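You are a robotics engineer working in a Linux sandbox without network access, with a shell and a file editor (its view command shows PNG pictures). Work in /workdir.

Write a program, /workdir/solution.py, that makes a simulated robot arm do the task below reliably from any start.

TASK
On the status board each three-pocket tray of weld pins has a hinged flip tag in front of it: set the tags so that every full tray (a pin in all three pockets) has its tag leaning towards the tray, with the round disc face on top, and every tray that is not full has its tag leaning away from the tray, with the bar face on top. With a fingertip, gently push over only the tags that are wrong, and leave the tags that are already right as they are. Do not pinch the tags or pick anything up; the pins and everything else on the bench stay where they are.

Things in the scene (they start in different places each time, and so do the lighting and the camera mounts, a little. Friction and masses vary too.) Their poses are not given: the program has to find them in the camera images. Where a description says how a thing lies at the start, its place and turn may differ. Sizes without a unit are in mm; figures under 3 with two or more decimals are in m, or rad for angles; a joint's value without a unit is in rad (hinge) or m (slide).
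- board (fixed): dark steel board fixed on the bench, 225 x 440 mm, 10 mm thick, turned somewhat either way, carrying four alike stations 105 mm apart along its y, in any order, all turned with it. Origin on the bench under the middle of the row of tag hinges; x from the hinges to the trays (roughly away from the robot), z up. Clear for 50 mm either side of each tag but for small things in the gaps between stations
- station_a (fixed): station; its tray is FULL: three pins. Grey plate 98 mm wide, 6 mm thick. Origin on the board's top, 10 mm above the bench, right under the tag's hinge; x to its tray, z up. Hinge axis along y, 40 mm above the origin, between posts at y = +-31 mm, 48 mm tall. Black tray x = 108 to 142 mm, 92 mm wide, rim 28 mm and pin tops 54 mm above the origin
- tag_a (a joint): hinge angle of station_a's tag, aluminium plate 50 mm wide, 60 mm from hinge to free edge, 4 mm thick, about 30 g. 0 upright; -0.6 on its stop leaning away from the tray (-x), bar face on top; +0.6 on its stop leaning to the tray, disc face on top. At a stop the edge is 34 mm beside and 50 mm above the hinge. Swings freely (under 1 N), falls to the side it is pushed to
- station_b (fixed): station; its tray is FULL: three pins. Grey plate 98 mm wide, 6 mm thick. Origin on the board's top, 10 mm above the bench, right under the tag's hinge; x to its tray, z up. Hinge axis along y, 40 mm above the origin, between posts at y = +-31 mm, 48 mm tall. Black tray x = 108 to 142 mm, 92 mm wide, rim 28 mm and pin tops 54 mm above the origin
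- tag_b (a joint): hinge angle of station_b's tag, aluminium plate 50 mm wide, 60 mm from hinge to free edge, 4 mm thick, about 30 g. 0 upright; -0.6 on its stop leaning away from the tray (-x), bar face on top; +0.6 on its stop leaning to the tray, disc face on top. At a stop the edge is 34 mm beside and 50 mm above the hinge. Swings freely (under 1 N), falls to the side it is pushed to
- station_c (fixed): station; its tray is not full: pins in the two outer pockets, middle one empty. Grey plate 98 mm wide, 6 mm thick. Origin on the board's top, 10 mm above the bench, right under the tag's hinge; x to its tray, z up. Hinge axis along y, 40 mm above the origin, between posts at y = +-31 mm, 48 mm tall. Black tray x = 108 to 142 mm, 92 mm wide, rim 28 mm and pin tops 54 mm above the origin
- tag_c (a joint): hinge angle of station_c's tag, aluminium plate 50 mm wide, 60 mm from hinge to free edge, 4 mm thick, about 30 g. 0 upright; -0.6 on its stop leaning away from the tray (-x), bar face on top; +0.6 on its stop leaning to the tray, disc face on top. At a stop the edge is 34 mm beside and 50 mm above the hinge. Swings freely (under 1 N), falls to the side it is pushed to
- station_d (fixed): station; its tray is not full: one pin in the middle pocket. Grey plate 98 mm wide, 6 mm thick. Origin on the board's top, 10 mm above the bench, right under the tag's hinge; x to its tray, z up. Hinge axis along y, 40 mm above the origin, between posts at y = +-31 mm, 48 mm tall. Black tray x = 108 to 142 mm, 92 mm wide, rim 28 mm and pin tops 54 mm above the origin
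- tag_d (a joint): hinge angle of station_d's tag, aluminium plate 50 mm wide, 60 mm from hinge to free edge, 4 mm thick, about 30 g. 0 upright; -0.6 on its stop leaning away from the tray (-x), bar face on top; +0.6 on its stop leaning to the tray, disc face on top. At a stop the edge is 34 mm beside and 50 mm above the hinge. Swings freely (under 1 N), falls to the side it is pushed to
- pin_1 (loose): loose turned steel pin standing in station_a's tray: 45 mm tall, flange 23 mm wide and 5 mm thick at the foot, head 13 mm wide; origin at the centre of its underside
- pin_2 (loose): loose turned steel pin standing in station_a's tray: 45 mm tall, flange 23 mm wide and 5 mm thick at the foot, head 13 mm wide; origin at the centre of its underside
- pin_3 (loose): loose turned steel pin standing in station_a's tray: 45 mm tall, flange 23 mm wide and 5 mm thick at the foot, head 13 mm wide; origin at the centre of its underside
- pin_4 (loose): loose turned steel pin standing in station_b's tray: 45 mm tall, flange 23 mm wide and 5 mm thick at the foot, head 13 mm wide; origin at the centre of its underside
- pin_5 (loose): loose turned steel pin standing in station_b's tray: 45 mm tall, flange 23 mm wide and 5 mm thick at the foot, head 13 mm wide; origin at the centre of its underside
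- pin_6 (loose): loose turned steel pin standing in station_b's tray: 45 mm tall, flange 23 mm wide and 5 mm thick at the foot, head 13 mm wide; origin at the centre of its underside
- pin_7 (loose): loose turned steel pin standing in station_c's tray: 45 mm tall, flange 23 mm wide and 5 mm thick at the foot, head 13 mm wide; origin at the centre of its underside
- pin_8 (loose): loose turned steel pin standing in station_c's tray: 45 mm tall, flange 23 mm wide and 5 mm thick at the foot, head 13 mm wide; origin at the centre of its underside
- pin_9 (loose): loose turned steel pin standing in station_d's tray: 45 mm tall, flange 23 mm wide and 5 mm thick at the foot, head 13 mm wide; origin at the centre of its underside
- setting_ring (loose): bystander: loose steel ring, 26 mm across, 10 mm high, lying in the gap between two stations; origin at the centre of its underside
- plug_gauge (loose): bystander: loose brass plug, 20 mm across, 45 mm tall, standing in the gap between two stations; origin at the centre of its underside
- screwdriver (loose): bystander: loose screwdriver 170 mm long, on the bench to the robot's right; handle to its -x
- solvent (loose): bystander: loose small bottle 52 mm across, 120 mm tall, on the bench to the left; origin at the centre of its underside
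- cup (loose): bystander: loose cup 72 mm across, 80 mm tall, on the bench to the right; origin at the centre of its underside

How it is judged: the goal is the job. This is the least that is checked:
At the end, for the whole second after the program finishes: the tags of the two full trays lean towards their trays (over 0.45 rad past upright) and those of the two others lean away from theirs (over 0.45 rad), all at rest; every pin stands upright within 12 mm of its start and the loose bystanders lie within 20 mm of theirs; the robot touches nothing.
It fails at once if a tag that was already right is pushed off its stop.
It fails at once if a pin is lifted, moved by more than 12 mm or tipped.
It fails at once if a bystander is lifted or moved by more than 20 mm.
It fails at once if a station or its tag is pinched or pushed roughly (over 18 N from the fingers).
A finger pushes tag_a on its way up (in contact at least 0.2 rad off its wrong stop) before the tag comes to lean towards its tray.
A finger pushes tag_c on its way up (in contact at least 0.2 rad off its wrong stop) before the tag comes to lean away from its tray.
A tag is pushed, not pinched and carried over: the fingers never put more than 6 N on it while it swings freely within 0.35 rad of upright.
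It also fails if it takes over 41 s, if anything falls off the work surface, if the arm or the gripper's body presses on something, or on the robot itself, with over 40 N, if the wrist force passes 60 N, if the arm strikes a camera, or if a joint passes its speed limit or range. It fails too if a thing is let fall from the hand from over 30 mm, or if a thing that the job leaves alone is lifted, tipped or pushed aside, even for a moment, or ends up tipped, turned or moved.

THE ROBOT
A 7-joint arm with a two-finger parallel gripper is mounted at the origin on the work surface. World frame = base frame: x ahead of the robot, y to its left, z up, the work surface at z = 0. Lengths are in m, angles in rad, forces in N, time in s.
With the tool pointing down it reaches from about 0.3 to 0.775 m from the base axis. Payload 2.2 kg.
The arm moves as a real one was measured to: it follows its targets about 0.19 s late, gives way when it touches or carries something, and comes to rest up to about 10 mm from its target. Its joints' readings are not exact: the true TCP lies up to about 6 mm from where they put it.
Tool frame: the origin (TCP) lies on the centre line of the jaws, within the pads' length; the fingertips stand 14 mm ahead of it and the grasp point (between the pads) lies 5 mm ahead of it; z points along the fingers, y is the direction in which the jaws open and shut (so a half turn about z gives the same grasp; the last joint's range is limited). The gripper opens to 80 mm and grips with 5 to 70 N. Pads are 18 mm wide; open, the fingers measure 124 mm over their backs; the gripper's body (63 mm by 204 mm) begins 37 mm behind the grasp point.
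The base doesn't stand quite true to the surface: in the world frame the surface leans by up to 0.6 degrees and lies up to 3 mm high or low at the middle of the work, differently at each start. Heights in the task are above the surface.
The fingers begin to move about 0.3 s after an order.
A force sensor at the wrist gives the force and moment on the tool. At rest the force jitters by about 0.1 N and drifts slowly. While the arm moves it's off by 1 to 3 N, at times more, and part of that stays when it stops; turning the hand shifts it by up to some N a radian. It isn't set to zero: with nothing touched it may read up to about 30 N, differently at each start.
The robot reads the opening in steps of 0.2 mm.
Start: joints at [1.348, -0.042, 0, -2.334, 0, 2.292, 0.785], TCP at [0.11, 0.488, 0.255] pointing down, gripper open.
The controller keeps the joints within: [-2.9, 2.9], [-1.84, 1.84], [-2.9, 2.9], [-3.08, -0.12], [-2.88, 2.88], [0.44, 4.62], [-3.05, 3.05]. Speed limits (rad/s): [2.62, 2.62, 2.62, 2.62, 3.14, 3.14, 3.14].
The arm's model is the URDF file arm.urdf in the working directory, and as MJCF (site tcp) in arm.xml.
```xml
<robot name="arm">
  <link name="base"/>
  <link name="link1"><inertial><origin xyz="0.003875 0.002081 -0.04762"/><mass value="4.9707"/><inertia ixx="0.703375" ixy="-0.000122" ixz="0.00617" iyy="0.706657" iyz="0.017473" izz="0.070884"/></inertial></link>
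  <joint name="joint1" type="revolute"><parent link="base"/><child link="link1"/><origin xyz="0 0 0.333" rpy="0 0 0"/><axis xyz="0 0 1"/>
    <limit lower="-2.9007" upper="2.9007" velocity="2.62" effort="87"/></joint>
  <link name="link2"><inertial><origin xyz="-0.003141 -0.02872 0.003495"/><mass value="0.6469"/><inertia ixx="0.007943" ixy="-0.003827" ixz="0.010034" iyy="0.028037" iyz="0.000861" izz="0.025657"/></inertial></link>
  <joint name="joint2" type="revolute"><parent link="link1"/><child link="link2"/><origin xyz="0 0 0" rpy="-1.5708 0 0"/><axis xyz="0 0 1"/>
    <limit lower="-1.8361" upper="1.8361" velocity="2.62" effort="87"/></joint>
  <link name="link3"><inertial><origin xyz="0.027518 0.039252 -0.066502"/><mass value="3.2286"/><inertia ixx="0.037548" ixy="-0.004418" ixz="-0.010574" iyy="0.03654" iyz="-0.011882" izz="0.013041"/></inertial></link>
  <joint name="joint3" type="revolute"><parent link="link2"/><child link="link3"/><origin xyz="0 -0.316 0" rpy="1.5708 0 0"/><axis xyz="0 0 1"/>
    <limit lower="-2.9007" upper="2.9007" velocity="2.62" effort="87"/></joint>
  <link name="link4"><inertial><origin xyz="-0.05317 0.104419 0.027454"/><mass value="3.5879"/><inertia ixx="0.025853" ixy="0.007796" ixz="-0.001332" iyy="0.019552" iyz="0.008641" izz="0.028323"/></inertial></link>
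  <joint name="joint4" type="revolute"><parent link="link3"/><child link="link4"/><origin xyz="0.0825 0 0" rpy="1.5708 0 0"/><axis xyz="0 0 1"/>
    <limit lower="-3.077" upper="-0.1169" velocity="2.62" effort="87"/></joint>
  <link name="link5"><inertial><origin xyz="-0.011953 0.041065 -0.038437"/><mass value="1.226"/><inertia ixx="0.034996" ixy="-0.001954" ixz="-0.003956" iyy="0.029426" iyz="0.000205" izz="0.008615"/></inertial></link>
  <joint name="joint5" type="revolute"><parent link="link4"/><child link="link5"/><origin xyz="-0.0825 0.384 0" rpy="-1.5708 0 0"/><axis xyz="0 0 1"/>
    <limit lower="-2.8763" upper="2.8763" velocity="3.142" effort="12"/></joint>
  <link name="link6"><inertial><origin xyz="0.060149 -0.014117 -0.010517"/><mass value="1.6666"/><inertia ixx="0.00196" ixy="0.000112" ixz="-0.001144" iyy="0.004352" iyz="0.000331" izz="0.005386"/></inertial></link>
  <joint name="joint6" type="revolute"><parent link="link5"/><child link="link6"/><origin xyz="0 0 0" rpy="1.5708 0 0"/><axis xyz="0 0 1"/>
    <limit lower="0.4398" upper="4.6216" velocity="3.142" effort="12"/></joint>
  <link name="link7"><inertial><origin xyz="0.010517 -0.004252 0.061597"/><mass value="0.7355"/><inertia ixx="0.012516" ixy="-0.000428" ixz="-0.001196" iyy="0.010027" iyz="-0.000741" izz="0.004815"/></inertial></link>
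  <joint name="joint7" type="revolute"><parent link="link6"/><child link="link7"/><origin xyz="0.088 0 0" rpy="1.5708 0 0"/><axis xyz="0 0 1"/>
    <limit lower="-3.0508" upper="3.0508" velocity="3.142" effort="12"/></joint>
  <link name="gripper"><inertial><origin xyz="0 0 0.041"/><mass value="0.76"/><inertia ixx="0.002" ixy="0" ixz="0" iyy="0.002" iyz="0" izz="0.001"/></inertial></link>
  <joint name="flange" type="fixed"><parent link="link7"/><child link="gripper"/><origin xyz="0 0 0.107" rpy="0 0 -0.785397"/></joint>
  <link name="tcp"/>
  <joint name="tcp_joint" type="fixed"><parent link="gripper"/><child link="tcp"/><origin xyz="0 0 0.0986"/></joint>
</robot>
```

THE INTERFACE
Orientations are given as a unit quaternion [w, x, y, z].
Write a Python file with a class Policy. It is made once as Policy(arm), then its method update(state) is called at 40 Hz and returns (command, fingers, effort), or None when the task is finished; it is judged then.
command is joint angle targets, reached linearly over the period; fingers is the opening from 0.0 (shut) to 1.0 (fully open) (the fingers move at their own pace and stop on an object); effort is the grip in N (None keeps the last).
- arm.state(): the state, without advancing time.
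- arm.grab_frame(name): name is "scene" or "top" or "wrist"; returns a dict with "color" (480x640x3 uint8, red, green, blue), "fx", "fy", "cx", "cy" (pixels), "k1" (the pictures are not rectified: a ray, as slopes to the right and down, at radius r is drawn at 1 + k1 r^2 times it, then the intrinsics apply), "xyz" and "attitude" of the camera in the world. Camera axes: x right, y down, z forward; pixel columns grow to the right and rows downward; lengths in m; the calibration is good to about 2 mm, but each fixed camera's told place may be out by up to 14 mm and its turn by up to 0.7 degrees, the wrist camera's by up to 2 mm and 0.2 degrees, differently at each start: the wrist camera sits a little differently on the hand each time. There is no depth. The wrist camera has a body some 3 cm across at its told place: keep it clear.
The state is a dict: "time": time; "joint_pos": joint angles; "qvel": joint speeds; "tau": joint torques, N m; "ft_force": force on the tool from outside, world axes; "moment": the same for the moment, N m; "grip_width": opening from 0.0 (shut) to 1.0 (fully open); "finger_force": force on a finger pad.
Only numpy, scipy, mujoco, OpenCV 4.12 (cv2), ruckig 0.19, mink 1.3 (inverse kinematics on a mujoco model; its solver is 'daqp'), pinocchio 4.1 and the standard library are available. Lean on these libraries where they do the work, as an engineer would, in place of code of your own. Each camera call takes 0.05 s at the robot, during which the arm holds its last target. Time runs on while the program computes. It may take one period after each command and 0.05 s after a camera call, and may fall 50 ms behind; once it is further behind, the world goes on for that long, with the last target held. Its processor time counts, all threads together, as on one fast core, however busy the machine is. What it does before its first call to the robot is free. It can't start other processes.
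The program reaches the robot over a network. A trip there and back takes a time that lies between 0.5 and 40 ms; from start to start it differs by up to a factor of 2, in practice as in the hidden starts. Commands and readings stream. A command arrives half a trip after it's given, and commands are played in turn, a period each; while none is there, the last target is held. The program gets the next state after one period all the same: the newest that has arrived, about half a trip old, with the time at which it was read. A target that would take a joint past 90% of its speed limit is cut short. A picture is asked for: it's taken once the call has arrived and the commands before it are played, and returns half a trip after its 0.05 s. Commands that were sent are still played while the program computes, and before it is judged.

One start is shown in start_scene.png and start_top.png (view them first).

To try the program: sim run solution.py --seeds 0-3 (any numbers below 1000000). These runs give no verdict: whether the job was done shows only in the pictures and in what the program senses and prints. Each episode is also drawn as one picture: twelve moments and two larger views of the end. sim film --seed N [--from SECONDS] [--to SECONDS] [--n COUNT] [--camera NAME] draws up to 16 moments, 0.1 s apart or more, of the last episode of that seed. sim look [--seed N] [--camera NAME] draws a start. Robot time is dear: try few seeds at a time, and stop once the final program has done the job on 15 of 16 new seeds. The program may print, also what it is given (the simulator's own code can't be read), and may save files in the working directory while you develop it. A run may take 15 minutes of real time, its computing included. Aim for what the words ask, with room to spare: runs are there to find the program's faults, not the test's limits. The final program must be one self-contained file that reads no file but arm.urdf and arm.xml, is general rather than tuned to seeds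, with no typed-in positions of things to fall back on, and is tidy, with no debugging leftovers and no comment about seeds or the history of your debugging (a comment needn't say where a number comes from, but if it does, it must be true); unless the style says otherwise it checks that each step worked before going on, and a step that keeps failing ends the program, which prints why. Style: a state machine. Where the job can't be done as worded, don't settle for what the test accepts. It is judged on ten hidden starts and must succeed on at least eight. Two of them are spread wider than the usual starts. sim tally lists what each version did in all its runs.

```bash
cd /workdir; ls -la; cat arm.xml; sim --help; nproc
```

View /workdir/start_scene.png

View /workdir/start_top.png

```text
total 808
drwxr-xr-x  3 agent agent   4096 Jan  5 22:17 .
drwxr-xr-x 23 root  root    4096 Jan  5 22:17 ..
-rw-r--r--  1 agent agent   3568 Jan  1  1970 arm.urdf
-rw-r--r--  1 agent agent   2538 Jan  1  1970 arm.xml
drwxr-xr-x  2 agent agent   4096 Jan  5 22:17 pics
-rw-r--r--  1 agent agent 429610 Jan  1  1970 start_scene.png
-rw-r--r--  1 agent agent 372940 Jan  1  1970 start_top.png
<mujoco model="arm">
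  <compiler angle="radian" eulerseq="XYZ"/>
  <worldbody>
    <body name="link1" pos="0 0 0.333" euler="0 0 0">
      <joint name="joint1" axis="0 0 1" range="-2.9007 2.9007" armature="0.175"/>
      <inertial pos="0.003875 0.002081 -0.04762" mass="4.9707" fullinertia="0.703375 0.706657 0.070884 -0.000122 0.00617 0.017473"/>
      <body name="link2" pos="0 0 0" euler="-1.5708 0 0">
        <joint name="joint2" axis="0 0 1" range="-1.8361 1.8361" armature="0.14"/>
        <inertial pos="-0.003141 -0.02872 0.003495" mass="0.6469" fullinertia="0.007943 0.028037 0.025657 -0.003827 0.010034 0.000861"/>
        <body name="link3" pos="0 -0.316 0" euler="1.5708 0 0">
          <joint name="joint3" axis="0 0 1" range="-2.9007 2.9007" armature="0.111"/>
          <inertial pos="0.027518 0.039252 -0.066502" mass="3.2286" fullinertia="0.037548 0.03654 0.013041 -0.004418 -0.010574 -0.011882"/>
          <body name="link4" pos="0.0825 0 0" euler="1.5708 0 0">
            <joint name="joint4" axis="0 0 1" range="-3.077 -0.1169" armature="0.136"/>
            <inertial pos="-0.05317 0.104419 0.027454" mass="3.5879" fullinertia="0.025853 0.019552 0.028323 0.007796 -0.001332 0.008641"/>
            <body name="link5" pos="-0.0825 0.384 0" euler="-1.5708 0 0">
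              <joint name="joint5" axis="0 0 1" range="-2.8763 2.8763" armature="0.0451"/>
              <inertial pos="-0.011953 0.041065 -0.038437" mass="1.226" fullinertia="0.034996 0.029426 0.008615 -0.001954 -0.003956 0.000205"/>
              <body name="link6" pos="0 0 0" euler="1.5708 0 0">
                <joint name="joint6" axis="0 0 1" range="0.4398 4.6216" armature="0.0313"/>
                <inertial pos="0.060149 -0.014117 -0.010517" mass="1.6666" fullinertia="0.00196 0.004352 0.005386 0.000112 -0.001144 0.000331"/>
                <body name="link7" pos="0.088 0 0" euler="1.5708 0 0">
                  <joint name="joint7" axis="0 0 1" range="-3.0508 3.0508" armature="0.0281"/>
                  <inertial pos="0.010517 -0.004252 0.061597" mass="0.7355" fullinertia="0.012516 0.010027 0.004815 -0.000428 -0.001196 -0.000741"/>
                  <body name="gripper" pos="0 0 0.107" euler="0 0 -0.785397">
                    <inertial pos="0 0 0.041" mass="0.76" diaginertia="0.002 0.002 0.001"/>
                    <site name="tcp" pos="0 0 0.0986"/>
                  </body>
                </body>
              </body>
            </body>
          </body>
        </body>
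      </body>
    </body>
  </worldbody>
</mujoco>usage: sim [-h] {run,look,film,tally} ...

positional arguments:
  {run,look,film,tally}

options:
  -h, --help            show this help message and exit
4
```

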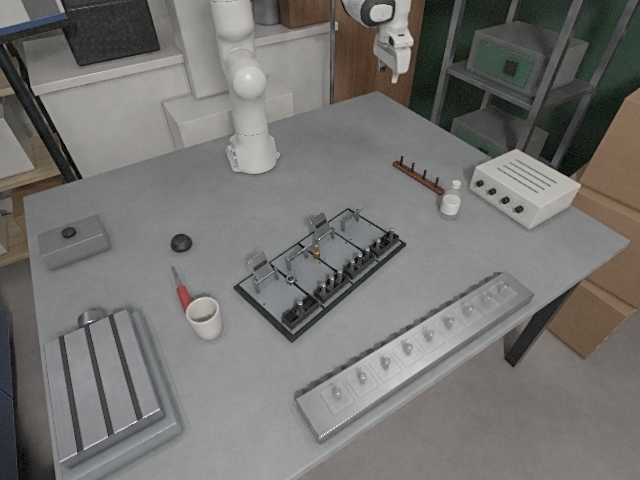

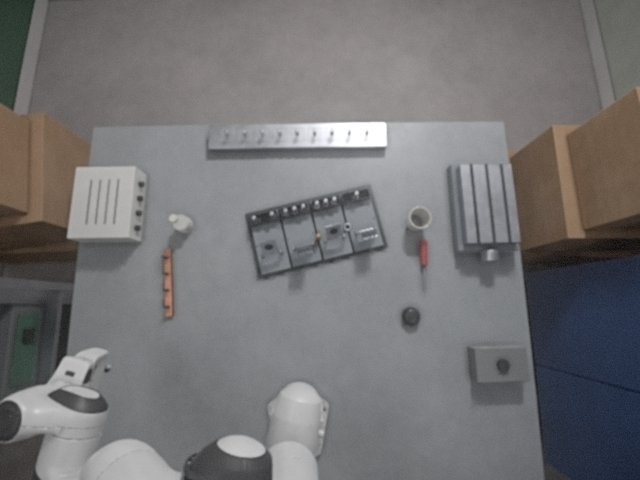

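```bash
cd /workdir; for c in run look film tally; do sim $c --help; done; ls pics; sim look --seed 1 --camera wrist; for s in 1 2 3 4 5 6; do sim look --seed $s --camera top; done; python -c "import matplotlib; print(1)"
```

```text
usage: sim run [-h] [--seeds SEEDS] [--film] program

positional arguments:
  program

options:
  -h, --help     show this help message and exit
  --seeds SEEDS
  --film
usage: sim look [-h] [--seed SEED] [--camera CAMERA]

options:
  -h, --help       show this help message and exit
  --seed SEED
  --camera CAMERA
usage: sim film [-h] [--seed SEED] [--from START] [--to STOP] [--n N]
                [--camera CAMERA]

options:
  -h, --help       show this help message and exit
  --seed SEED
  --from START
  --to STOP
  --n N
  --camera CAMERA
usage: sim tally [-h] [program]

positional arguments:
  program

options:
  -h, --help  show this help message and exit
picture: /workdir/pics/look_1.png
picture: /workdir/pics/look_2.png
picture: /workdir/pics/look_3.png
picture: /workdir/pics/look_4.png
picture: /workdir/pics/look_5.png
picture: /workdir/pics/look_6.png
picture: /workdir/pics/look_7.png
Traceback (most recent call last):
  File "<string>", line 1, in <module>
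    import matplotlib; print(1)
    ^^^^^^^^^^^^^^^^^
ModuleNotFoundError: No module named 'matplotlib'
```

```bash
cd /workdir; python -c "
import cv2,numpy as np
I=[cv2.imread(f'pics/look_{i}.png') for i in range(2,8)]
print(I[0].shape)
cv2.imwrite('m.png',np.vstack([np.hstack(I[:3]),np.hstack(I[3:])]))"
```

View /workdir/m.png

View /workdir/pics/look_1.png

```text
(480, 640, 3)
```

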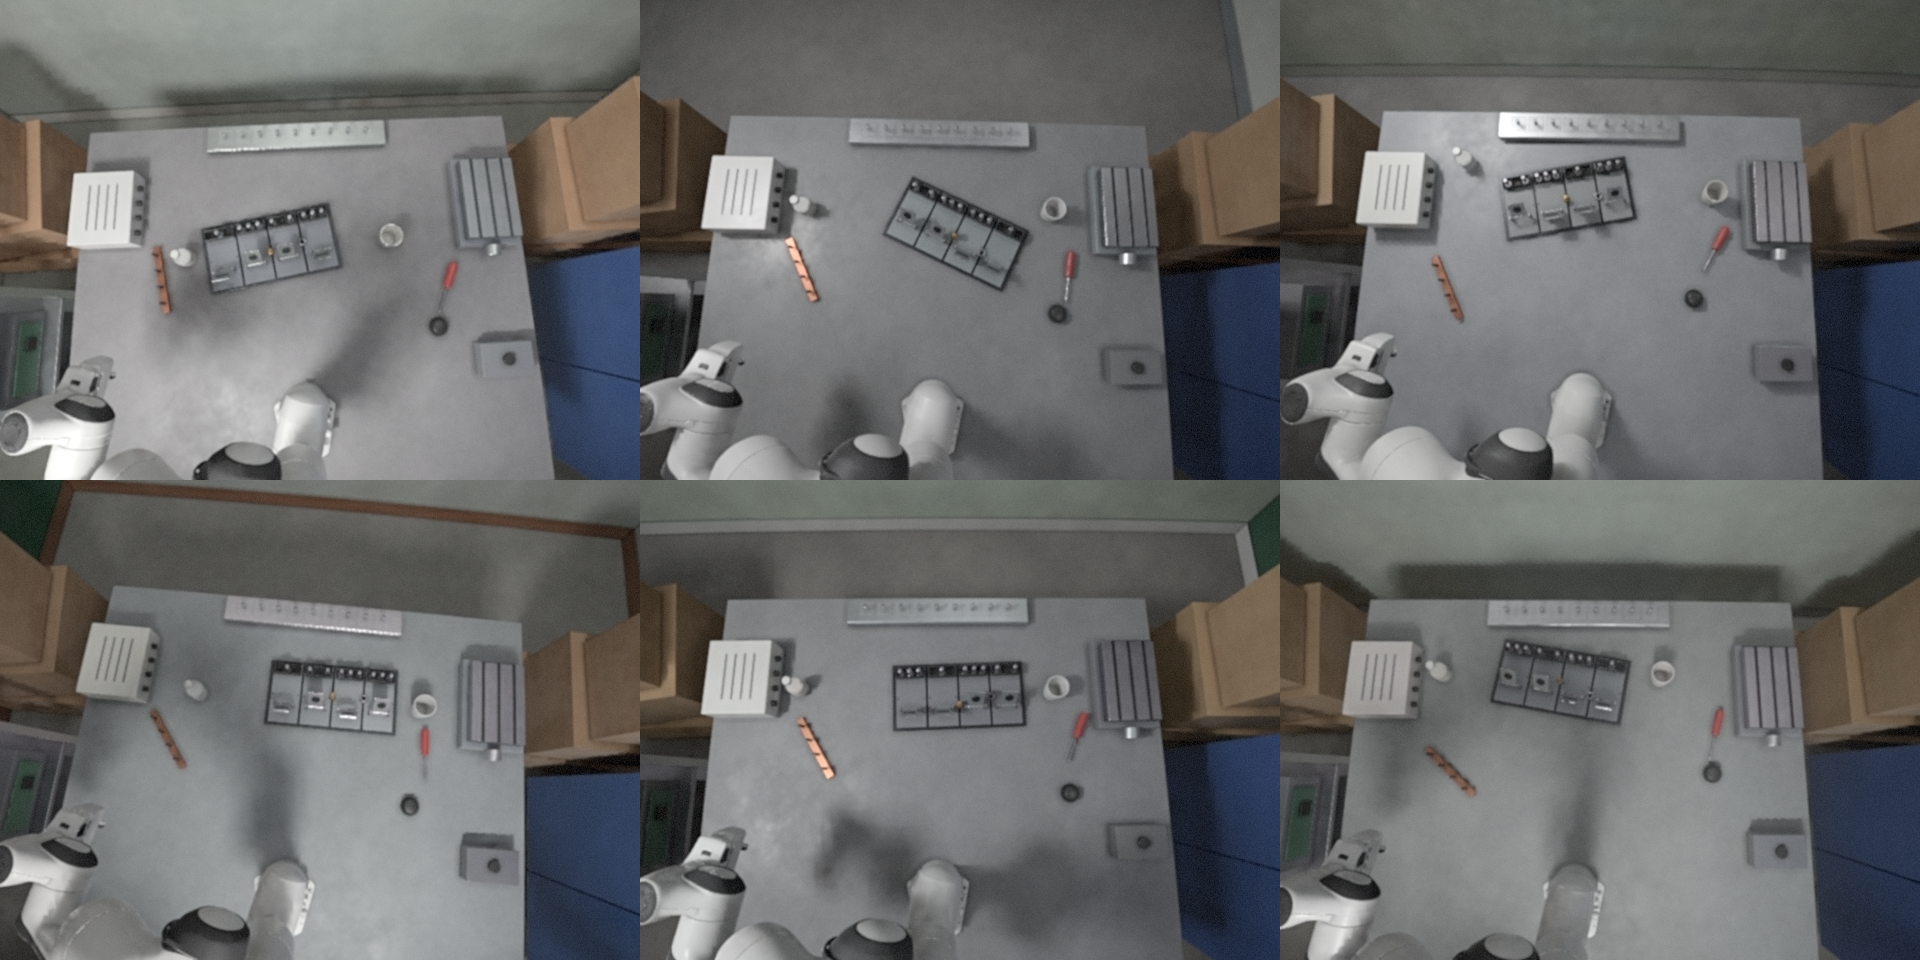

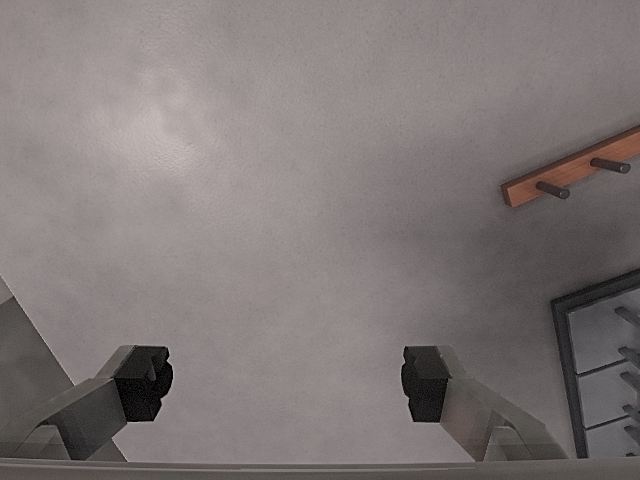

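```bash
cd /workdir; mkdir -p data; cat > grab.py <<'E'
import pickle,time,numpy as np
class Policy:
    def __init__(s,arm):
        d={n:arm.grab_frame(n) for n in('top','scene','wrist')}
        d['state']=arm.state()
        for n in('top','scene','wrist'): print(n,{k:v for k,v in d[n].items() if k!='color'})
        print(d['state'])
        pickle.dump(d,open('data/g_%d.pkl'%(abs(d['top']['xyz'][0])*1e7),'wb'))
    def update(s,st): return None
E
sim run grab.py --seeds 1-2; ls data
```

```text
seed 1: ran (1.47 s)
  peaks (forces smoothed over 0.04 s; joint_speed as a share of its limit): {'wrist_N': 0.06, 'joint_speed': 0.0}
  printed:
    top {'fx': 365.1064459667706, 'fy': 365.1064459667706, 'cx': 319.455880147268, 'cy': 228.69147062530124, 'k1': -0.032885956058847025, 'xyz': array([ 0.31367245, -0.05800691,  1.20119779]), 'attitude': array([ 0.0705815 , -0.68861126,  0.71885595, -0.06386628])}
    scene {'fx': 383.8374106397593, 'fy': 383.8374106397593, 'cx': 320.5247159539452, 'cy': 243.37788517821164, 'k1': -0.02215370804390381, 'xyz': array([ 1.12171917, -0.43958379,  0.74059792]), 'attitude': array([-0.34038353,  0.81047184,  0.44082445, -0.18151652])}
    wrist {'fx': 334.9624327748369, 'fy': 334.9624327748369, 'cx': 314.07050110985085, 'cy': 239.87893212838617, 'k1': -0.030217808430430183, 'xyz': array([0.13682049, 0.5640742 , 0.33387574]), 'attitude': array([ 0.18415796,  0.97653289, -0.10972662, -0.02072258])}
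    {'time': 0.175, 'joint_pos': array([ 1.34789259e+00, -4.29181813e-02,  1.11567119e-04, -2.33359164e+00,
           -6.27569557e-07,  2.29239183e+00,  7.85394719e-01]), 'qvel': array([-5.69993875e-05, -6.33230885e-04, -7.84259000e-04, -7.00000930e-04,
           -6.48420840e-04,  6.34379217e-04, -5.47914720e-04]), 'tau': array([ -0.2840951 , -26.34341376,  -0.18686472,  20.47648546,
             0.59360397,   2.23367248,   0.06749908]), 'ft_force': array([  2.08342497, -13.04258532,  -6.10903937]), 'moment': array([-0.15539497,  0.04204158, -0.13707594]), 'finger_force': 0.0, 'grip_width': 0.9991552795031056}
seed 2: ran (1.48 s)
  peaks (forces smoothed over 0.04 s; joint_speed as a share of its limit): {'wrist_N': 0.06, 'joint_speed': 0.0}
  printed:
    top {'fx': 365.1064459667706, 'fy': 365.1064459667706, 'cx': 319.455880147268, 'cy': 228.69147062530124, 'k1': -0.032885956058847025, 'xyz': array([ 0.32003937, -0.05395268,  1.21282138]), 'attitude': array([-0.06408773,  0.70879984, -0.69831203,  0.07652359])}
    scene {'fx': 383.8374106397593, 'fy': 383.8374106397593, 'cx': 320.5247159539452, 'cy': 243.37788517821164, 'k1': -0.02215370804390381, 'xyz': array([ 1.12470786, -0.41364039,  0.76725844]), 'attitude': array([-0.31992757,  0.80839142,  0.4587231 , -0.18363765])}
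    wrist {'fx': 334.9624327748369, 'fy': 334.9624327748369, 'cx': 314.07050110985085, 'cy': 239.87893212838617, 'k1': -0.030217808430430183, 'xyz': array([0.13683952, 0.56406871, 0.33387659]), 'attitude': array([ 0.18415447,  0.97653146, -0.10974465, -0.02072567])}
    {'time': 0.1833, 'joint_pos': array([ 1.34784984e+00, -4.28997752e-02,  9.36805682e-05, -2.33358225e+00,
            2.12653606e-06,  2.29238164e+00,  7.85393659e-01]), 'qvel': array([ 5.00308232e-05, -1.21096098e-03,  1.87150659e-04, -1.32715729e-05,
            1.26498173e-03,  7.45943541e-04, -1.24556358e-04]), 'tau': array([ 2.90629432e-02, -2.65339271e+01, -1.28989529e-02,  2.04754919e+01,
            4.54458611e-01,  2.30740614e+00, -3.68503170e-02]), 'ft_force': array([ -0.65594861,  -5.18138499, -19.70089144]), 'moment': array([ 0.1413163 ,  0.28051117, -0.07759844]), 'finger_force': 0.0, 'grip_width': 0.9991552795031056}
2 run
g_3136724.pkl
g_3200393.pkl
```

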